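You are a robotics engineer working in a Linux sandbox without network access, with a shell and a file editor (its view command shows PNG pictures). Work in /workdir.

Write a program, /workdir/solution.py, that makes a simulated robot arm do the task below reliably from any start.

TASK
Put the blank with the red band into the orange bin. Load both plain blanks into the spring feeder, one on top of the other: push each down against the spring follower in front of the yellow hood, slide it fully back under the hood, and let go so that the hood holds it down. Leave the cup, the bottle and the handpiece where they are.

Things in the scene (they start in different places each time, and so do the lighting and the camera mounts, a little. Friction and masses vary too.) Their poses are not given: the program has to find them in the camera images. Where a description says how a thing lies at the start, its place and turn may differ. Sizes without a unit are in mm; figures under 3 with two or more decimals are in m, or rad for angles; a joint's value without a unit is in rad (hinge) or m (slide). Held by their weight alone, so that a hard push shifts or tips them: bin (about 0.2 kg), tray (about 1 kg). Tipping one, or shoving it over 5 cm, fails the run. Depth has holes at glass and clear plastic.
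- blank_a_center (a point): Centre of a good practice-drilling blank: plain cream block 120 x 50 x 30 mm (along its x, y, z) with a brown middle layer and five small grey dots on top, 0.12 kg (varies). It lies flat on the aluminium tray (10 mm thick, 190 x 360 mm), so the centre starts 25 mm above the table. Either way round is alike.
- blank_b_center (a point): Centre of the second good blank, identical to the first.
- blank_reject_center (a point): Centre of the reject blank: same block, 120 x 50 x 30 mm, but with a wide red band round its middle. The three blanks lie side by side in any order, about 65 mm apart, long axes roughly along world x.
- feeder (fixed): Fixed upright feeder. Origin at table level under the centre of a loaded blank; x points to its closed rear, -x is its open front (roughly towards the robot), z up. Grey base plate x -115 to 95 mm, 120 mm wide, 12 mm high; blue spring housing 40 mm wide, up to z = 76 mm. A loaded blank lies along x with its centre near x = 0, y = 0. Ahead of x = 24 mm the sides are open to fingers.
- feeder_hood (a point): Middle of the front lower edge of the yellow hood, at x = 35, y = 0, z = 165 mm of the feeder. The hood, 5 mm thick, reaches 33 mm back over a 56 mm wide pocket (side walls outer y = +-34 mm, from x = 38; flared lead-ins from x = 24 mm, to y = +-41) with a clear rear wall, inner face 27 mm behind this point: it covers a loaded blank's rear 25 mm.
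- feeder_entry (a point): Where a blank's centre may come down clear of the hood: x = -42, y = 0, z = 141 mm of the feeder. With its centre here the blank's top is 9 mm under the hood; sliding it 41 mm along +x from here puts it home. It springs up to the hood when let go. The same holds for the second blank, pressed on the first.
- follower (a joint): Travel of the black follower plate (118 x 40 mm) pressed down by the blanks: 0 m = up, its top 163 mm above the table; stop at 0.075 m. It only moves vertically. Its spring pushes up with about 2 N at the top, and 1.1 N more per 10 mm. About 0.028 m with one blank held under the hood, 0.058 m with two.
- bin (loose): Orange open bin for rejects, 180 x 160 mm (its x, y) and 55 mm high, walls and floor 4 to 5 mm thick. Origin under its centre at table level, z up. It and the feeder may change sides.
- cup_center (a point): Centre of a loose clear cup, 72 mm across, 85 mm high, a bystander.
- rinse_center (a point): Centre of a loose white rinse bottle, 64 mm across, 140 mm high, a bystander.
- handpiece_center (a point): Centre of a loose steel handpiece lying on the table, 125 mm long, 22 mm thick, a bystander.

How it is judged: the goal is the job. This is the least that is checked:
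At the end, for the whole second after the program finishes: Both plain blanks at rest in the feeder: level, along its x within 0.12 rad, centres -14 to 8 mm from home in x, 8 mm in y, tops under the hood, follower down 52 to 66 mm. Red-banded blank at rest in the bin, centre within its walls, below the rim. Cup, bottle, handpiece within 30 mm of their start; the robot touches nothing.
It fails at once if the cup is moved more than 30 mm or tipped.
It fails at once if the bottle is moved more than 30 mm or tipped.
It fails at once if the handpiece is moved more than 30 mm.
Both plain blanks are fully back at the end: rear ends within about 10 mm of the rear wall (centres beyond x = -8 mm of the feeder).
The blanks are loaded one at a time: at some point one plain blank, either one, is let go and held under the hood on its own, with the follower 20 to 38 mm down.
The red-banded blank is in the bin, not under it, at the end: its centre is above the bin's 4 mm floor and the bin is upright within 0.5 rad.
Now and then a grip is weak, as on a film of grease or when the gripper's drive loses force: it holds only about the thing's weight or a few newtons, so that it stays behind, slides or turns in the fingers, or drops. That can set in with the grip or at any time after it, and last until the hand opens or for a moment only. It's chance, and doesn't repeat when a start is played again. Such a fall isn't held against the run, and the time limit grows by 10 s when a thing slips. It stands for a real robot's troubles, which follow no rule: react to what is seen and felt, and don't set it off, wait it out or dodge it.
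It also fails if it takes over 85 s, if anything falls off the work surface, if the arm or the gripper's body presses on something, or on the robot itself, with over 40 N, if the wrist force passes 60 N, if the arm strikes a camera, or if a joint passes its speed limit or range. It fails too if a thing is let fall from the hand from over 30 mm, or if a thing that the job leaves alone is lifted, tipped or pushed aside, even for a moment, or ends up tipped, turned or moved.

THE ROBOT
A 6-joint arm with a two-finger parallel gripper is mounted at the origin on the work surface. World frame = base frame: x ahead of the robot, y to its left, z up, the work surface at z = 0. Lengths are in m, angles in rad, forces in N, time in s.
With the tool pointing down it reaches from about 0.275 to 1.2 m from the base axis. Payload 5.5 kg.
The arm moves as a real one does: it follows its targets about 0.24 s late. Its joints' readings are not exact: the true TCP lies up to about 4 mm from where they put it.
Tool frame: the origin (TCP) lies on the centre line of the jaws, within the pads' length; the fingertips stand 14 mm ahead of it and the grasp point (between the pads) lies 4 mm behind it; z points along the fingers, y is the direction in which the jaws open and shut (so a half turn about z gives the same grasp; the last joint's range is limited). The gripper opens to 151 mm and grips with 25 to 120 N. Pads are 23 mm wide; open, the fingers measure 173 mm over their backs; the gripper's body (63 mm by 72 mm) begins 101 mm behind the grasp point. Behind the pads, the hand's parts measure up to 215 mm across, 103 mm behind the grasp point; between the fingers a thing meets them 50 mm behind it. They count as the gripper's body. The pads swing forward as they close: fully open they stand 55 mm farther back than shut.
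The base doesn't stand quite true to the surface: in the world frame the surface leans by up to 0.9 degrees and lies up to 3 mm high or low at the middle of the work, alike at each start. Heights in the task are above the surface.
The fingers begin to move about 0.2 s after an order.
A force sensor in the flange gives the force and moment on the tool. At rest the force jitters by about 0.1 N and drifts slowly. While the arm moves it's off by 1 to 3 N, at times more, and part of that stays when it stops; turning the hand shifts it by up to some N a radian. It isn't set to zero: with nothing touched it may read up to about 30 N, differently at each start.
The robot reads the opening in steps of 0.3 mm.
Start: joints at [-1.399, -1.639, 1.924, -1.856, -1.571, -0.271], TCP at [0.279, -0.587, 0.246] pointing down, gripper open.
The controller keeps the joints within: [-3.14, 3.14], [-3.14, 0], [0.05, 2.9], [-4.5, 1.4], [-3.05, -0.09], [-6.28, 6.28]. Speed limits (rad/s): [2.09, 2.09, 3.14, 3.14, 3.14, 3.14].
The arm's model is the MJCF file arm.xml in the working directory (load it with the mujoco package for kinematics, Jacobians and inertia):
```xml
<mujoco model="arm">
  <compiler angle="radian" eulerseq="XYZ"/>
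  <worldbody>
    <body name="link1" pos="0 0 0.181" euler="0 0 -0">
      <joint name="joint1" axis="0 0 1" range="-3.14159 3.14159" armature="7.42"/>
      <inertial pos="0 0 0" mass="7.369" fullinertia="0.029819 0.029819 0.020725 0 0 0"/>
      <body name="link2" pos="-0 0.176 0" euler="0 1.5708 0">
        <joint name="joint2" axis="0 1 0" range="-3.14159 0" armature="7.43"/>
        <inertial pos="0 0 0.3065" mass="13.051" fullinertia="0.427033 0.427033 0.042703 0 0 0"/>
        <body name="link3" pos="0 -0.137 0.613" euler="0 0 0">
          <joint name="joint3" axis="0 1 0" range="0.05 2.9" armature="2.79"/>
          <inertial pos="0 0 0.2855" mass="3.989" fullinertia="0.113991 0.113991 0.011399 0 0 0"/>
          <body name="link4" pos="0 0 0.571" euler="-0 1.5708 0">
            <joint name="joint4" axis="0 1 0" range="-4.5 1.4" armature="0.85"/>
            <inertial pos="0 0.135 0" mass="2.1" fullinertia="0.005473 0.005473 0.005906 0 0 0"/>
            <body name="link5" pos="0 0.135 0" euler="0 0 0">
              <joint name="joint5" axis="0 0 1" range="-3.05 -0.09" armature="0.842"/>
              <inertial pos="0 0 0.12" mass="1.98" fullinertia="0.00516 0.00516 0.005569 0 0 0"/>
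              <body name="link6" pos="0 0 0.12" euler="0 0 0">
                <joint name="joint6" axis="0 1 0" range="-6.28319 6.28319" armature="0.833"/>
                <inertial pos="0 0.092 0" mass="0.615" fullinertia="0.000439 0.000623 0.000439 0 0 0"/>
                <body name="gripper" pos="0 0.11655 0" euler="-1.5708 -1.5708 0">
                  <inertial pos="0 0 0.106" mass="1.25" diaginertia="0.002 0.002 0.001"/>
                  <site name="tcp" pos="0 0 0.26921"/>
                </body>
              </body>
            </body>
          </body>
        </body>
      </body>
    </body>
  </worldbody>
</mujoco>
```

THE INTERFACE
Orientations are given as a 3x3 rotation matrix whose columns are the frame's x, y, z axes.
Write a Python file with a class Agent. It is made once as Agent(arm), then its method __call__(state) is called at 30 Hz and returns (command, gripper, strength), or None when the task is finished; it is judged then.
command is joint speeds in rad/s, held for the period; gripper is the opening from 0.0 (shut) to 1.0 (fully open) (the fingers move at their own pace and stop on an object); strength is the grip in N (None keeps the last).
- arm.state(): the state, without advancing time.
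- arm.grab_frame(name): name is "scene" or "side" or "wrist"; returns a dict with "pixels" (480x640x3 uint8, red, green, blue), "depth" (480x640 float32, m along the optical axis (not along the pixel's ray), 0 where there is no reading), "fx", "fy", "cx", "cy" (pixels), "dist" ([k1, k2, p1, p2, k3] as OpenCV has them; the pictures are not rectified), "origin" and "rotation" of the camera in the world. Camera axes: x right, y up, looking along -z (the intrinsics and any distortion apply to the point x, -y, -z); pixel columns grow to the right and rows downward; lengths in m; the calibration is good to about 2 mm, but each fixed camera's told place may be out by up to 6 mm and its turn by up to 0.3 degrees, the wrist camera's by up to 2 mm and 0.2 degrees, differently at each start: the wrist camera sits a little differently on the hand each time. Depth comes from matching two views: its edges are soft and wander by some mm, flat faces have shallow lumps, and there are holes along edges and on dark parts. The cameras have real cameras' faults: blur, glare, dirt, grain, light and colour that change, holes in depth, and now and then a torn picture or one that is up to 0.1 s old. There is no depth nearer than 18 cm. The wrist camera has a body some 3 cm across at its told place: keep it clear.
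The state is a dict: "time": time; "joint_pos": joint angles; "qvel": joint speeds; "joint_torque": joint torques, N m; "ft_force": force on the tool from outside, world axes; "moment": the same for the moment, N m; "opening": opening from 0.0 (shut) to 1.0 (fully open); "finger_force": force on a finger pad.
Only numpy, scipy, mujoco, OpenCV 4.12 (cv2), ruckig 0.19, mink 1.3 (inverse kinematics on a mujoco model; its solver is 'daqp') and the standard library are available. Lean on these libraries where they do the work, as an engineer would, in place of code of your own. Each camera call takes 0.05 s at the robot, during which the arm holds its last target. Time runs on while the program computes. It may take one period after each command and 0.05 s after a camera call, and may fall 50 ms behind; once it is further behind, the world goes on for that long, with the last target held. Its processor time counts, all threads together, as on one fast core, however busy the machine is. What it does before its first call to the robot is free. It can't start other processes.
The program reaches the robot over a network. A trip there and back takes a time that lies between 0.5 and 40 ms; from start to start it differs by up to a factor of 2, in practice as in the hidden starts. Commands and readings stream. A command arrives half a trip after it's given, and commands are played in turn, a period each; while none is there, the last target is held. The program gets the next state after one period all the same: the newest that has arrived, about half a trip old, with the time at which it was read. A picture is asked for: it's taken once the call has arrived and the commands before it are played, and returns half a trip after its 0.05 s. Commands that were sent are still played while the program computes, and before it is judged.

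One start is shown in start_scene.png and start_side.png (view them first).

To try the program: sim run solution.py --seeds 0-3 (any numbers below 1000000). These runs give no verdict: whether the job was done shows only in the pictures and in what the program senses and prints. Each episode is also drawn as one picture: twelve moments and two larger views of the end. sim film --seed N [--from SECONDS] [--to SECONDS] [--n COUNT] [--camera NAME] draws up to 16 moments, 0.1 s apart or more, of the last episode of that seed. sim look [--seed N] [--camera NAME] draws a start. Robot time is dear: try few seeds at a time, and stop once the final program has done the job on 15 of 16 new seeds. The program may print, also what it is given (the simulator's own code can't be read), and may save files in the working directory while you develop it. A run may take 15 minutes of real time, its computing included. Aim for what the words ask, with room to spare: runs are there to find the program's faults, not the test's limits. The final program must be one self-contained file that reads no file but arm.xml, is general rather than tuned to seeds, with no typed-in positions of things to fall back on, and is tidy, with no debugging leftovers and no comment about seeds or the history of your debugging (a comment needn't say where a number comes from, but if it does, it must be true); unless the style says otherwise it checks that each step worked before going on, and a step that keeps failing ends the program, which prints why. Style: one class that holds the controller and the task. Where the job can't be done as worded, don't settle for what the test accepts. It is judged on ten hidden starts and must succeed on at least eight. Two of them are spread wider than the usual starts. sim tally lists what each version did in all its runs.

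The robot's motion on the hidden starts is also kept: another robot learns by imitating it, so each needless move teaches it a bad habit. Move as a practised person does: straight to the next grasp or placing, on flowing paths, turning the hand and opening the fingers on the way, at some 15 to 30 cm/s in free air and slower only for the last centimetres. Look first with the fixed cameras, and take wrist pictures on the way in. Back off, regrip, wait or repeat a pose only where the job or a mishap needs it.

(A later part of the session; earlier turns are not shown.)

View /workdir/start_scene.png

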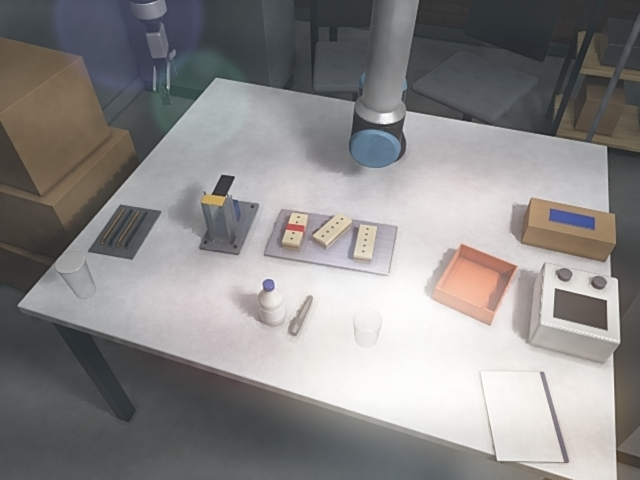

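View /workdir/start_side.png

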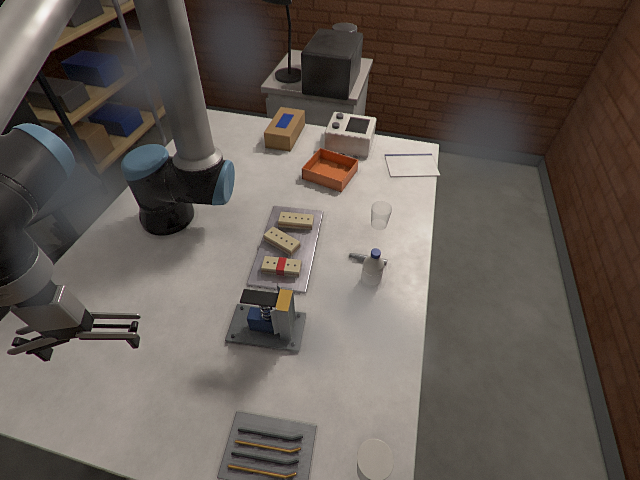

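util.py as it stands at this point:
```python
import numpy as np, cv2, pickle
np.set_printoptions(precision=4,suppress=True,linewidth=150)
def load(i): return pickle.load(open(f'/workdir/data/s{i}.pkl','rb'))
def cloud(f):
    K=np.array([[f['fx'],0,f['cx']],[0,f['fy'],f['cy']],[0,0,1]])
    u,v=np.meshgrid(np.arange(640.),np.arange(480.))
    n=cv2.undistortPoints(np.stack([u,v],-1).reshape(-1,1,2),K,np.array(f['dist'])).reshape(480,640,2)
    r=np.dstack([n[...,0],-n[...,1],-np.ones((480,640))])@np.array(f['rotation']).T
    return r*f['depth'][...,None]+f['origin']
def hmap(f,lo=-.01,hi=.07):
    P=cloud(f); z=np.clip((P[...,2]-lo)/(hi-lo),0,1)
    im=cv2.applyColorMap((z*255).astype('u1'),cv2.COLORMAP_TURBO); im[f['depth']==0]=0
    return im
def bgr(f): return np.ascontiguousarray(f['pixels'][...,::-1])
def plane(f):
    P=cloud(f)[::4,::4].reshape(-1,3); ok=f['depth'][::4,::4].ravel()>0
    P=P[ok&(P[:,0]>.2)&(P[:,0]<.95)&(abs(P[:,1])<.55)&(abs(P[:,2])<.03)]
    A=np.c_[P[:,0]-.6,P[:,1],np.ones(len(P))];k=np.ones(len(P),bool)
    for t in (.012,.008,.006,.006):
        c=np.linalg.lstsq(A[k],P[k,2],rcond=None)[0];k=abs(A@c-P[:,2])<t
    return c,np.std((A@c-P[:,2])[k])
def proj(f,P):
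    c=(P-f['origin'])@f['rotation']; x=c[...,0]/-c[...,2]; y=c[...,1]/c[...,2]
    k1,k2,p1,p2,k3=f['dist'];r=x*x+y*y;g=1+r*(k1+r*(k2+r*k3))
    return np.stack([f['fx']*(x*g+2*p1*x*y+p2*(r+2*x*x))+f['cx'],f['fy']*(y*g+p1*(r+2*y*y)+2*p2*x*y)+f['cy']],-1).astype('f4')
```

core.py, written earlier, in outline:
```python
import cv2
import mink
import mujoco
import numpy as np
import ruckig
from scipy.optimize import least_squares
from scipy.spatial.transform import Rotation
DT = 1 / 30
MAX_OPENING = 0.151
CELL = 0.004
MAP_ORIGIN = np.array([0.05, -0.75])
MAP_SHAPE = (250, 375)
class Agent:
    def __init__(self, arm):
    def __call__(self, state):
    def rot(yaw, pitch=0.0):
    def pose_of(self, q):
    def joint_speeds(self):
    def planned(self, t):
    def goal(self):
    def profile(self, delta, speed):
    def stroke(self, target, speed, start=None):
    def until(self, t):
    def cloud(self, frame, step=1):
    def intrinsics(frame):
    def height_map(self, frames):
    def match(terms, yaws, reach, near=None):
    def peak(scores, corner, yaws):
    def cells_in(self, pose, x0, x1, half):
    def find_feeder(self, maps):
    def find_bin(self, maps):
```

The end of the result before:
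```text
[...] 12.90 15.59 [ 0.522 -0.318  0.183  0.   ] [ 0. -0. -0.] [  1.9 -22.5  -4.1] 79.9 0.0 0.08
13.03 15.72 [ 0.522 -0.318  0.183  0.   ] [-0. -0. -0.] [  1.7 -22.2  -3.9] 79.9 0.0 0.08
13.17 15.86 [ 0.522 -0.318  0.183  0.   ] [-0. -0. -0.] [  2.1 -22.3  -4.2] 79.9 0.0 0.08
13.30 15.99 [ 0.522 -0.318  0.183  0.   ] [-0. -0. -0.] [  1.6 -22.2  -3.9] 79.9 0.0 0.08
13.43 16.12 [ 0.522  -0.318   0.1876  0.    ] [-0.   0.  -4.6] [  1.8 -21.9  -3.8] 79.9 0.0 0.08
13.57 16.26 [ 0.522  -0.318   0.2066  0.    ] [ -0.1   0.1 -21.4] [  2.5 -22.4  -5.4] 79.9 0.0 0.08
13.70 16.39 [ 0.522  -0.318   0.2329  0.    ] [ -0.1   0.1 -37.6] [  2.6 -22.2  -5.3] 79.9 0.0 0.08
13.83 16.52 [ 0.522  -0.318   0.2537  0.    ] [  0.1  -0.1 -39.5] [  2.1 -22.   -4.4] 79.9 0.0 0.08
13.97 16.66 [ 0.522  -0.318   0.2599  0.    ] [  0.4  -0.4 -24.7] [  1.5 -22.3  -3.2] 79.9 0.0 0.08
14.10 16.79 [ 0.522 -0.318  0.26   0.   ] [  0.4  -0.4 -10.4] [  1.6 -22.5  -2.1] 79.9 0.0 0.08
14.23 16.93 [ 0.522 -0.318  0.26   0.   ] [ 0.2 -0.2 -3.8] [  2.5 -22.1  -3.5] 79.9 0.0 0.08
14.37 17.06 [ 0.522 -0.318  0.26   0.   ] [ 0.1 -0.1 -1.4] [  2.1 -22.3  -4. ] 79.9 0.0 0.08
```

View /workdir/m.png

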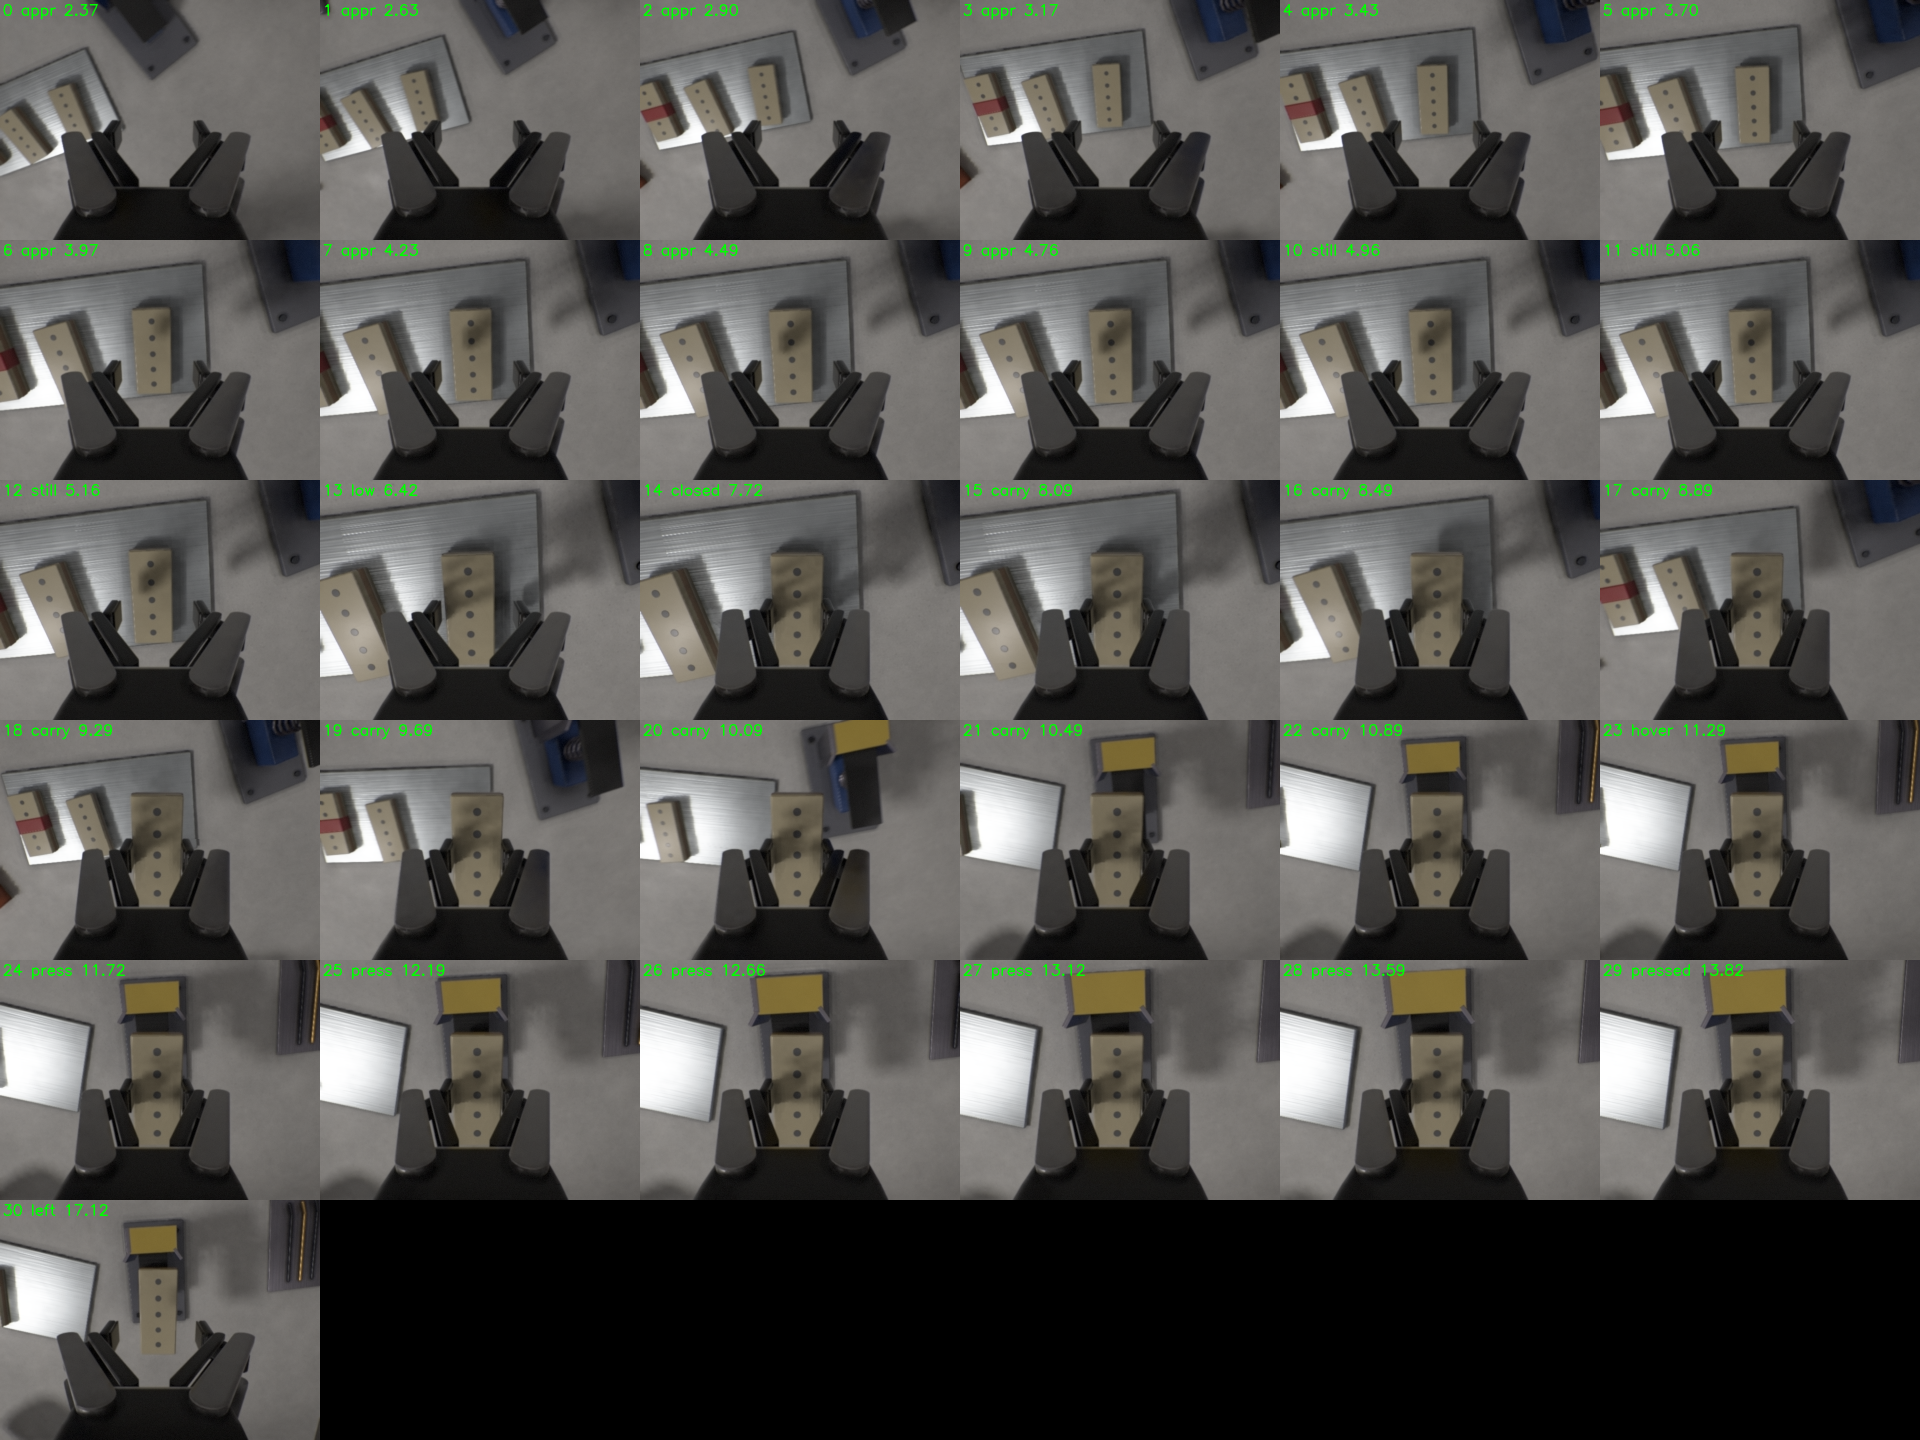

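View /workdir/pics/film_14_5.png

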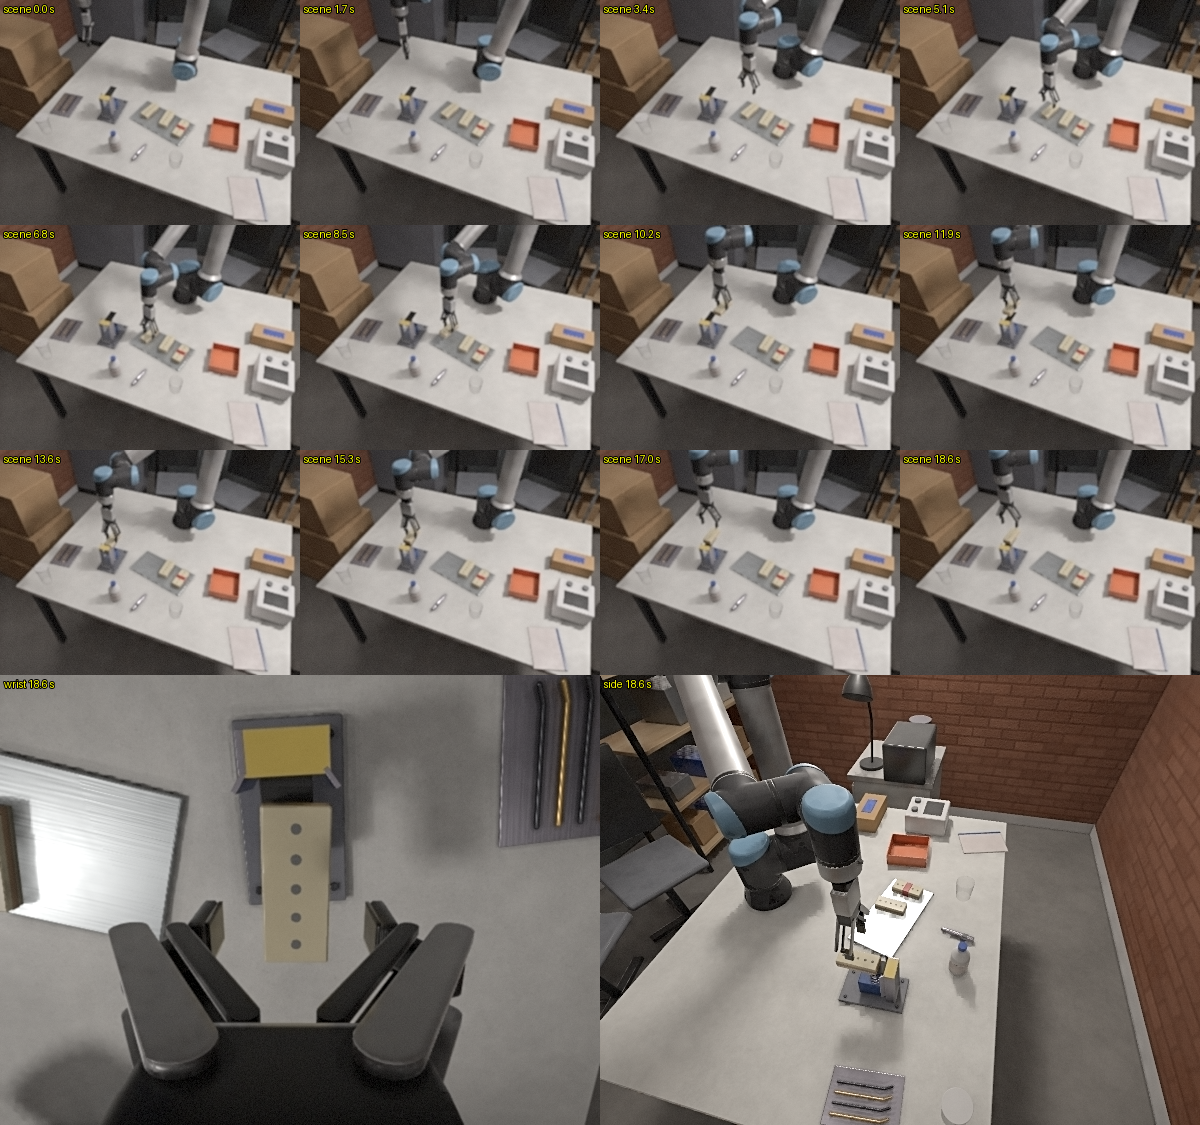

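```bash
cd /workdir; python -c "
from util import *
d=pickle.load(open('data/p5.pkl','rb'))
r=[]
for k,lo,hi in ((3,0,.05),(6,0,.05),(23,.15,.25),(29,.12,.18)):
    f=d['frames'][k][1];r.append(np.hstack([bgr(f),hmap(f,lo,hi)]))
cv2.imwrite('m.png',np.vstack(r))
"
```

View /workdir/m.png

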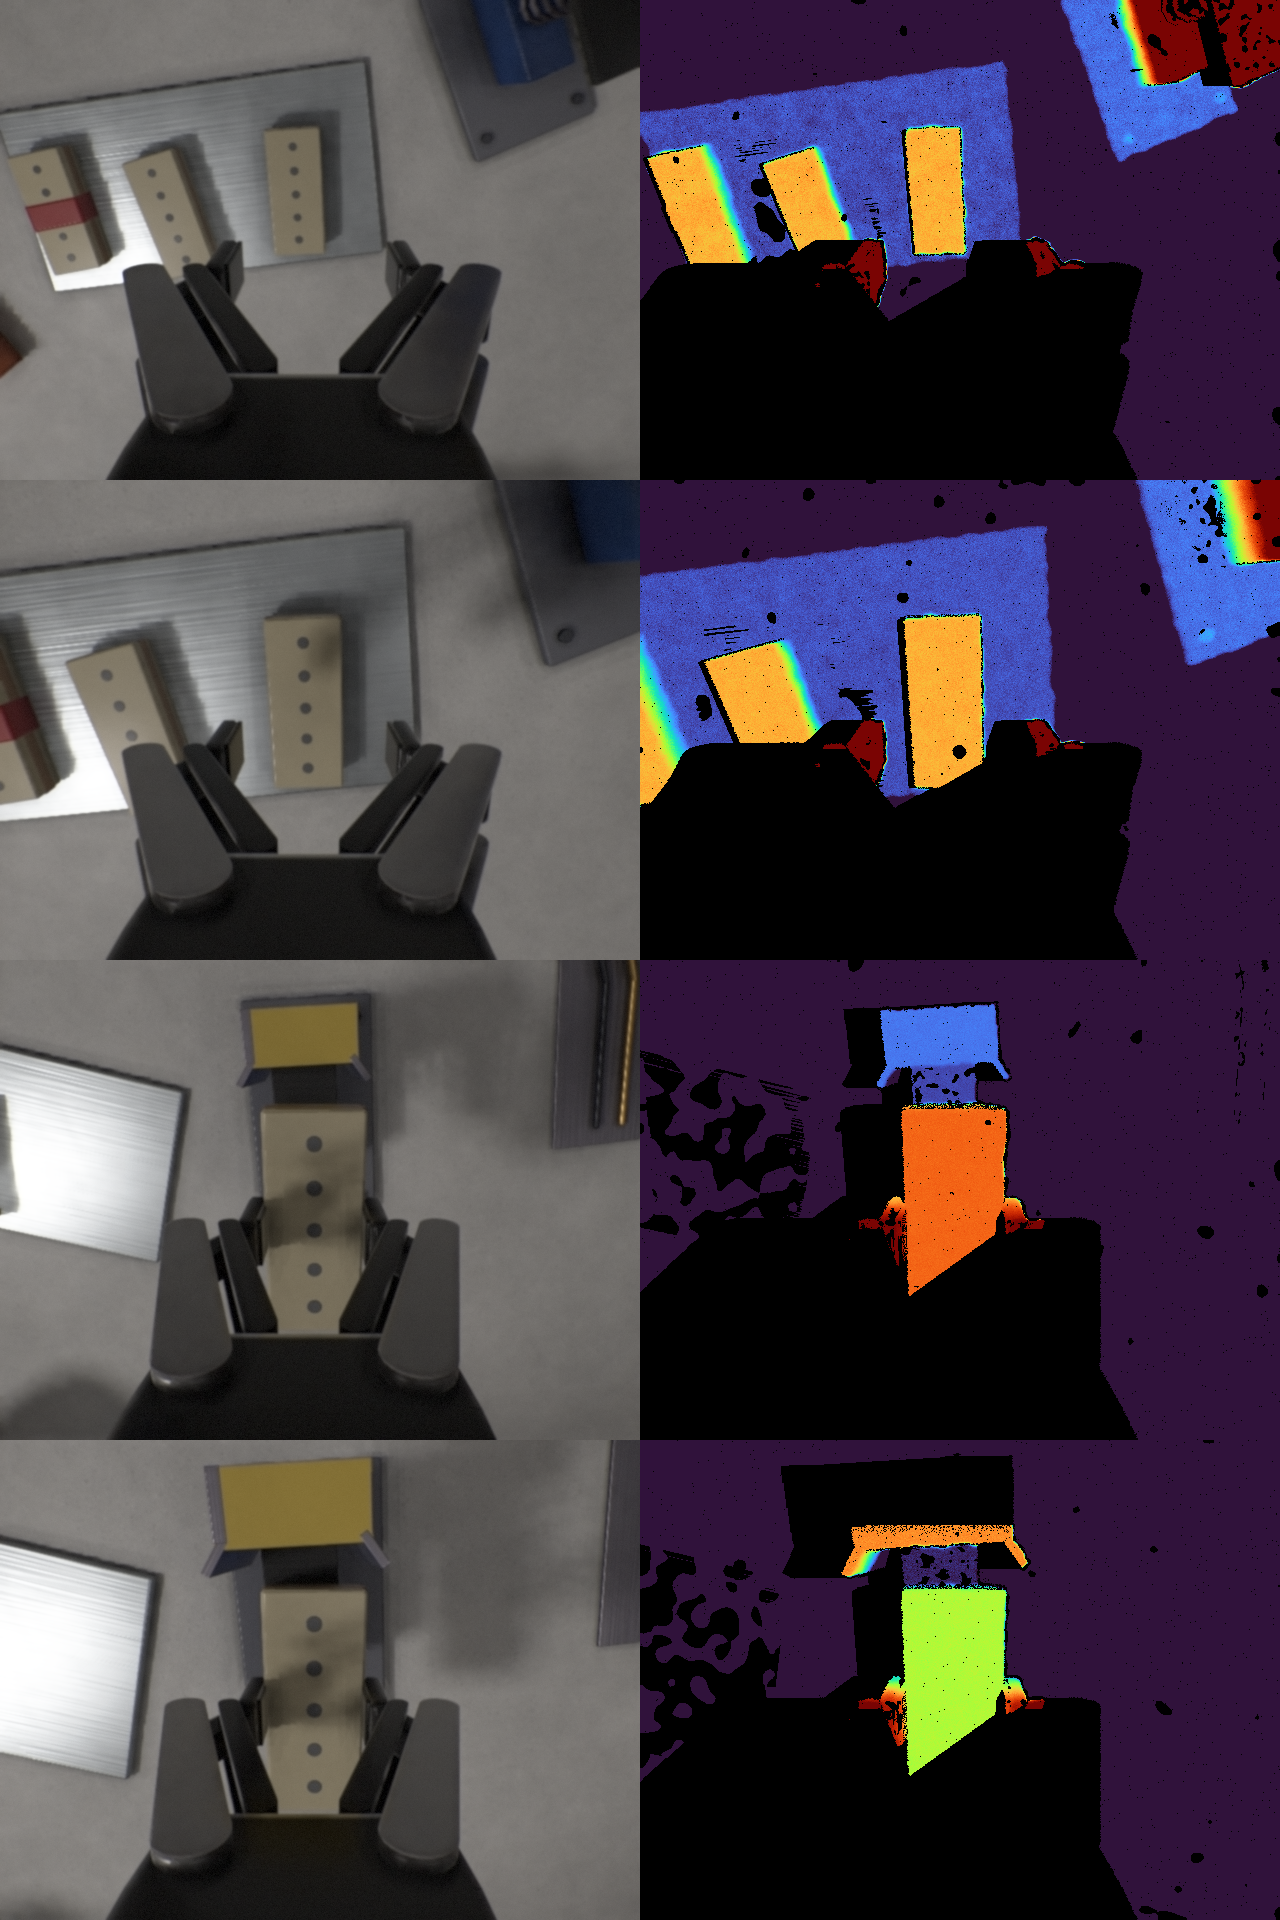

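```bash
cd /workdir; cat > fit.py <<'E'
from core import *
class A(Agent):
    def project(self, frame, points):
        local = (points - frame["origin"]) @ frame["rotation"] * [1, -1, -1]
        pixels = cv2.projectPoints(local.reshape(-1, 3), np.zeros(3), np.zeros(3), self.intrinsics(frame), np.array(frame["dist"]))[0]
        return pixels.reshape(*points.shape[:-1], 2).astype(np.float32), local[..., 2]

    def fit_plane(self, frame, centre, axes, size, level):
        points = (self.cloud(frame, 3)[0] - centre) @ axes
        points = points[np.all(np.abs(points) < [0.45 * size[0], 0.4 * size[1], 0.024], axis=1)]
        if len(points) < 40:
            return None
        basis, z = np.c_[points[:, :2], np.ones(len(points))], points[:, 2]
        if level:
            plane = np.array([0, 0, np.median(z[np.abs(z - np.percentile(z, 80)) < 0.002])])
        else:
            picks = np.random.default_rng(0).integers(len(z), size=(40, 3))
            planes = (np.linalg.pinv(basis[picks]) @ z[picks][..., None])[..., 0]
            plane = planes[(np.abs(planes @ basis.T - z) < 0.0012).sum(axis=1).argmax()]
            for _ in range(2):
                flat = np.abs(basis @ plane - z) < 0.0015
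                plane = np.linalg.lstsq(basis[flat], z[flat], rcond=None)[0]
        tilt = Rotation.from_euler("YX", [-np.arctan(plane[0]), np.arctan(plane[1])]).as_matrix()
        return centre + plane[2] * axes[:, 2], axes @ tilt

    def surface(self, frame, points):
        pixels, distance = self.project(frame, points)
        depth = cv2.remap(frame["depth"], pixels, None, cv2.INTER_NEAREST)
        return np.where(depth > 0, (np.abs(depth - distance) < 0.003) * 1.0 - (depth - distance > 0.004), 0).astype(np.float32)

    def fit_face(self, frame, centre, axes, size, level=False):
        plane = self.fit_plane(frame, centre, axes, size, level)
        if plane is None:
            return None
        centre, axes = plane
        half = np.array(size) / 2
        step = 0.002
        nx, ny = ((half + 0.036) / step).astype(int)
        grid = np.dstack([*np.mgrid[-nx:nx + 1, -ny:ny + 1] * step, np.zeros((2 * nx + 1, 2 * ny + 1))])
        seen = self.surface(frame, centre + grid @ axes.T)
        inner = grid[11:-11, 11:-11]
        best = (-np.inf,)
        for yaw in np.radians(np.arange(-14, 15, 2)):
            inset = (half - np.abs(inner @ self.rot(yaw))[..., :2]).min(axis=2)
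            kernel = np.clip(inset / step, -0.5, 0.5) * np.clip((inset + 0.007) / step, 0, 1)
            _, score, _, (j, i) = cv2.minMaxLoc(cv2.matchTemplate(seen, kernel.astype(np.float32), cv2.TM_CCORR))
            best = max(best, (score, yaw, i - 11, j - 11))
        score, yaw, i, j = best
        centre, axes = centre + axes @ [i * step, j * step, 0], axes @ self.rot(yaw)
        self.dbg=[score/(np.prod(size)/step**2/2),centre.copy()]
        spots, normals = [], []
        for k in (0, 1):
            along = np.arange(-half[1 - k] + 0.006, half[1 - k] - 0.005, 0.003)
            for side in (-1, 1):
                spots += [np.eye(3)[k] * side * half[k] + np.eye(3)[1 - k] * a for a in along]
                normals += [np.eye(3)[k] * side] * len(along)
        spots, normals = np.array(spots), np.array(normals)
        offsets = np.arange(-0.005, 0.0051, 0.00025)
        image = cv2.GaussianBlur(frame["pixels"], (0, 0), 1.0)
        jacobian = np.c_[normals[:, :2], np.cross(spots, normals)[:, 2]]
        for spread in (0.002, 0.0012):
            lines = centre + (spots[:, None] + normals[:, None] * offsets[:, None]) @ axes.T
            ends = self.surface(frame, lines[:, [3, -1]])
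            pixels = self.project(frame, lines)[0]
            colour = cv2.remap(image, pixels, None, cv2.INTER_LINEAR).astype(np.float32)
            colour = cv2.GaussianBlur(colour, (5, 1), 1.0)
            slope = np.linalg.norm(np.gradient(colour, axis=1), axis=2)
            weight = (slope * np.exp(-0.5 * (offsets / spread) ** 2))
            peak = weight.argmax(axis=1)
            near = np.abs(np.arange(len(offsets)) - peak[:, None]) <= 4
            w = near * slope ** 2 + 1e-9
            found = (w * offsets).sum(axis=1) / w.sum(axis=1)
            use = (ends[:, 0] > 0) & (ends[:, 1] <= 0) & (slope.max(axis=1) > 1.0)
            if use.sum() < 15: return None
            fit = least_squares(lambda v: np.r_[jacobian[use] @ v - found[use], 0.1 * v[:2]], np.zeros(3), loss="soft_l1", f_scale=0.0004, x_scale=[1, 1, 20]).x
            centre, axes = centre + axes @ [fit[0], fit[1], 0], axes @ self.rot(fit[2])
        res=found-jacobian@fit
        self.dbg+=[[(int(k.sum()),round(float(np.median(res[k])*1e3),2) if k.any() else 0) for k in [use&(normals[:,a]==s) for a in (0,1) for s in(-1,1)]]]
        return centre, axes
E
cat > t3.py <<'E'
from util import *
from fit import *
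import time
a=A(None);d=pickle.load(open('data/p5.pkl','rb'));b=d['b'];F=d['F']
def show(k,r,t):
    print(k,None if r is None else (r[0]*1000).round(1),None if r is None else Rotation.from_matrix(r[1]).as_euler('ZYX',degrees=True).round(2),round(a.dbg[0],2),(a.dbg[1]*1000).round(1),a.dbg[2:],round(time.process_time()-t,3))
for k in range(15):
    t=time.process_time();show(k,a.fit_face(d['frames'][k][1],np.array([b[0],b[1],.04]),a.rot(b[2]),(.12,.05)),t)
print('hood')
for k in range(20,31):
    t=time.process_time();show(k,a.fit_face(d['frames'][k][1],np.array([F[0]+.0515,F[1],.17]),a.rot(F[2]),(.033,.068),True),t)
_,f,s,_=d['frames'][12];p=a.pose_of(s['joint_pos']);R=a.rot(*p[3:]);mount=dict(origin=R.T@(f['origin']-p[:3]),rotation=R.T@f['rotation'])
print('held')
for k in range(14,30):
    t=time.process_time();show(k,a.fit_face({**d['frames'][k][1],**mount},np.array([0,0,.009]),np.eye(3),(.12,.05)),t)
E
OMP_NUM_THREADS=1 python t3.py
```

```text
0 [489.6 -84.9  34.1] [-17.77   0.61   1.16] 0.82 [491.4 -86.2  34.1] [[(0, 0), (14, -0.18), (25, -0.17), (28, -0.14)]] 0.058
1 [491.3 -84.1  34. ] [-18.66  -0.15   0.57] 0.95 [492.1 -84.4  34. ] [[(0, 0), (14, -0.05), (31, -0.14), (30, -0.14)]] 0.021
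2 [492.2 -84.2  34.3] [-18.28   0.07   0.04] 1.15 [492.1 -84.4  34.3] [[(10, -0.17), (14, 0.0), (37, 0.01), (32, -0.08)]] 0.02
3 [493.9 -84.7  34.3] [-18.77  -0.29   0.92] 1.2 [493.9 -85.   34.3] [[(12, -0.21), (14, -0.08), (37, -0.19), (37, -0.35)]] 0.021
4 [494.1 -84.3  34.3] [-19.03  -0.04   0.12] 1.19 [494.6 -83.2  34.3] [[(13, -0.31), (14, -0.31), (36, -0.26), (37, -0.46)]] 0.022
5 [494.3 -84.2  34.3] [-19.03  -0.11  -0.11] 1.13 [494.6 -83.2  34.3] [[(14, -0.03), (14, -0.06), (37, -0.35), (37, -0.54)]] 0.021
6 [494.6 -84.2  34.4] [-19.01  -0.04  -0.11] 1.08 [494.6 -83.2  34.4] [[(8, 0.27), (14, 0.25), (33, -0.26), (37, -0.35)]] 0.021
7 [495.4 -84.   34.6] [-19.11  -0.2   -0.39] 1.04 [496.5 -83.9  34.6] [[(4, 0.15), (14, 0.15), (31, -0.29), (37, -0.37)]] 0.022
8 [495.2 -84.1  34.6] [-18.94  -0.1   -0.14] 1.04 [496.5 -83.9  34.6] [[(4, 0.28), (14, 0.03), (31, -0.2), (37, -0.39)]] 0.021
9 [495.2 -84.1  34.6] [-18.92  -0.09  -0.07] 1.03 [496.5 -83.9  34.6] [[(3, 0.13), (14, -0.0), (30, -0.17), (37, -0.37)]] 0.02
10 [495.3 -84.1  34.5] [-18.93  -0.16   0.17] 1.03 [496.5 -83.9  34.5] [[(3, 0.13), (14, 0.13), (30, -0.18), (37, -0.34)]] 0.021
11 [495.3 -84.1  34.6] [-18.9   -0.06  -0.24] 1.01 [496.5 -83.9  34.6] [[(3, 0.06), (14, -0.01), (31, -0.16), (37, -0.42)]] 0.022
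12 [495.4 -84.1  34.7] [-18.81   0.03  -0.09] 1.02 [496.5 -83.9  34.7] [[(3, -0.06), (14, -0.07), (31, -0.19), (37, -0.41)]] 0.022
13 [496.1 -84.4  34.6] [-18.92  -0.1   -0.05] 0.84 [496.5 -83.9  34.6] [[(0, 0), (14, -0.07), (25, -0.3), (29, -0.27)]] 0.022
14 [493.9 -90.6  34.5] [-21.4   -0.15  -0.21] 0.73 [493.8 -91.4  34.5] [[(0, 0), (14, 0.0), (19, -0.2), (31, -0.19)]] 0.022
hood
20 [ 620.8 -310.1  164.5] [2.24 0.   0.  ] 1.02 [ 619.5 -310.   164.5] [[(20, -0.09), (15, -0.55), (7, -0.02), (8, -0.08)]] 0.017
21 [ 619.4 -309.5  164.3] [3.21 0.   0.  ] 1.22 [ 619.5 -308.   164.3] [[(20, -0.09), (19, -0.09), (8, -0.04), (8, -0.06)]] 0.017
22 [ 619.  -309.6  164.3] [3.21 0.   0.  ] 1.22 [ 619.5 -310.   164.3] [[(20, -0.14), (20, -0.15), (8, -0.37), (8, -0.41)]] 0.016
23 [ 618.9 -309.6  164.3] [3.12 0.   0.  ] 1.22 [ 619.5 -310.   164.3] [[(19, -0.15), (20, -0.18), (8, -0.39), (8, -0.38)]] 0.016
24 [ 618.9 -309.5  164.2] [3.13 0.   0.  ] 1.21 [ 619.5 -310.   164.2] [[(20, -0.15), (20, -0.19), (8, -0.38), (8, -0.37)]] 0.016
25 [ 619.  -309.3  164.3] [3.25 0.   0.  ] 1.26 [ 619.5 -310.   164.3] [[(19, -0.19), (19, -0.18), (8, -0.38), (8, -0.38)]] 0.016
26 [ 619.  -309.1  164.3] [3.05 0.   0.  ] 1.25 [ 619.5 -310.   164.3] [[(20, -0.18), (20, -0.19), (8, -0.37), (8, -0.38)]] 0.016
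27 [ 619.2 -309.   164.2] [3.19 0.   0.  ] 0.98 [ 619.5 -310.   164.2] [[(19, -0.0), (0, 0), (6, -0.4), (6, -0.4)]] 0.016
28 [ 619.3 -309.3  164.1] [3.15 0.   0.  ] 0.53 [ 619.5 -310.   164.1] [[(20, -0.0), (0, 0), (0, 0), (2, -0.0)]] 0.016
29 [ 619.3 -309.4  164.2] [3.16 0.   0.  ] 0.49 [ 619.5 -310.   164.2] [[(19, 0.01), (0, 0), (0, 0), (1, -0.0)]] 0.015
30 [ 618.7 -308.7  164.4] [3.12 0.   0.  ] 1.21 [ 619.5 -310.   164.4] [[(20, -0.14), (20, -0.15), (8, 0.39), (8, 0.45)]] 0.016
held
14 [2.8 0.8 4. ] [-1.31 -0.05 -0.17] 0.73 [2. 0. 4.] [[(0, 0), (14, -0.07), (18, -0.23), (30, -0.12)]] 0.02
15 [3.5 0.8 3.9] [-1.39 -0.11 -0.21] 0.73 [4.  0.  3.9] [[(0, 0), (14, 0.01), (19, -0.17), (30, -0.16)]] 0.021
16 [3.7 0.8 4. ] [-1.24 -0.04 -0.38] 0.72 [4. 0. 4.] [[(0, 0), (14, 0.04), (19, -0.16), (31, -0.44)]] 0.021
17 [3.5 0.7 4. ] [-1.85 -0.18 -0.1 ] 0.71 [4. 0. 4.] [[(0, 0), (14, -0.01), (19, -0.03), (32, -0.02)]] 0.021
18 [3.5 0.7 4. ] [-1.79 -0.04 -0.06] 0.71 [ 6. -0.  4.] [[(0, 0), (14, 0.02), (18, -0.12), (31, -0.08)]] 0.021
19 [3.5 0.6 4. ] [-1.69 -0.06 -0.07] 0.7 [ 4. -0.  4.] [[(0, 0), (14, 0.0), (19, -0.12), (32, -0.06)]] 0.021
20 [3.6 1.1 3.9] [-1.15 -0.07 -0.17] 0.71 [4.  0.  3.9] [[(0, 0), (14, -0.0), (19, -0.21), (32, -0.16)]] 0.02
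21 [3.7 0.7 4. ] [-1.33  0.   -0.23] 0.69 [4. 0. 4.] [[(0, 0), (14, 0.19), (19, 0.01), (31, 0.1)]] 0.02
22 [3.7 0.9 3.9] [-1.12 -0.16  0.03] 0.69 [4.  0.  3.9] [[(0, 0), (14, 0.03), (19, -0.38), (32, -0.31)]] 0.021
23 [3.8 0.9 4. ] [-1.11 -0.02  0.  ] 0.7 [4. 0. 4.] [[(0, 0), (14, 0.03), (19, -0.38), (32, -0.29)]] 0.02
24 [3.8 0.9 4. ] [-1.02 -0.09  0.01] 0.68 [ 4. -0.  4.] [[(0, 0), (14, 0.01), (19, -0.32), (31, -0.36)]] 0.02
25 [3.7 0.9 4. ] [-1.06  0.02 -0.09] 0.7 [4. 0. 4.] [[(0, 0), (14, 0.06), (19, -0.33), (32, -0.32)]] 0.02
26 [1.2 1.  4. ] [-1.3  -0.06 -0.23] 0.7 [4. 0. 4.] [[(0, 0), (14, 0.01), (20, -0.42), (30, -0.35)]] 0.019
27 [1.3 1.  4. ] [-1.27 -0.12 -0.19] 0.68 [4. 0. 4.] [[(0, 0), (14, -0.02), (20, -0.39), (30, -0.31)]] 0.02
28 [1.3 0.9 4. ] [-1.26 -0.03 -0.15] 0.69 [4. 0. 4.] [[(0, 0), (14, -0.03), (20, -0.31), (29, -0.24)]] 0.021
29 [1.2 0.9 4. ] [-1.3  -0.08 -0.07] 0.7 [4. 0. 4.] [[(0, 0), (14, -0.01), (20, -0.34), (30, -0.27)]] 0.022
```

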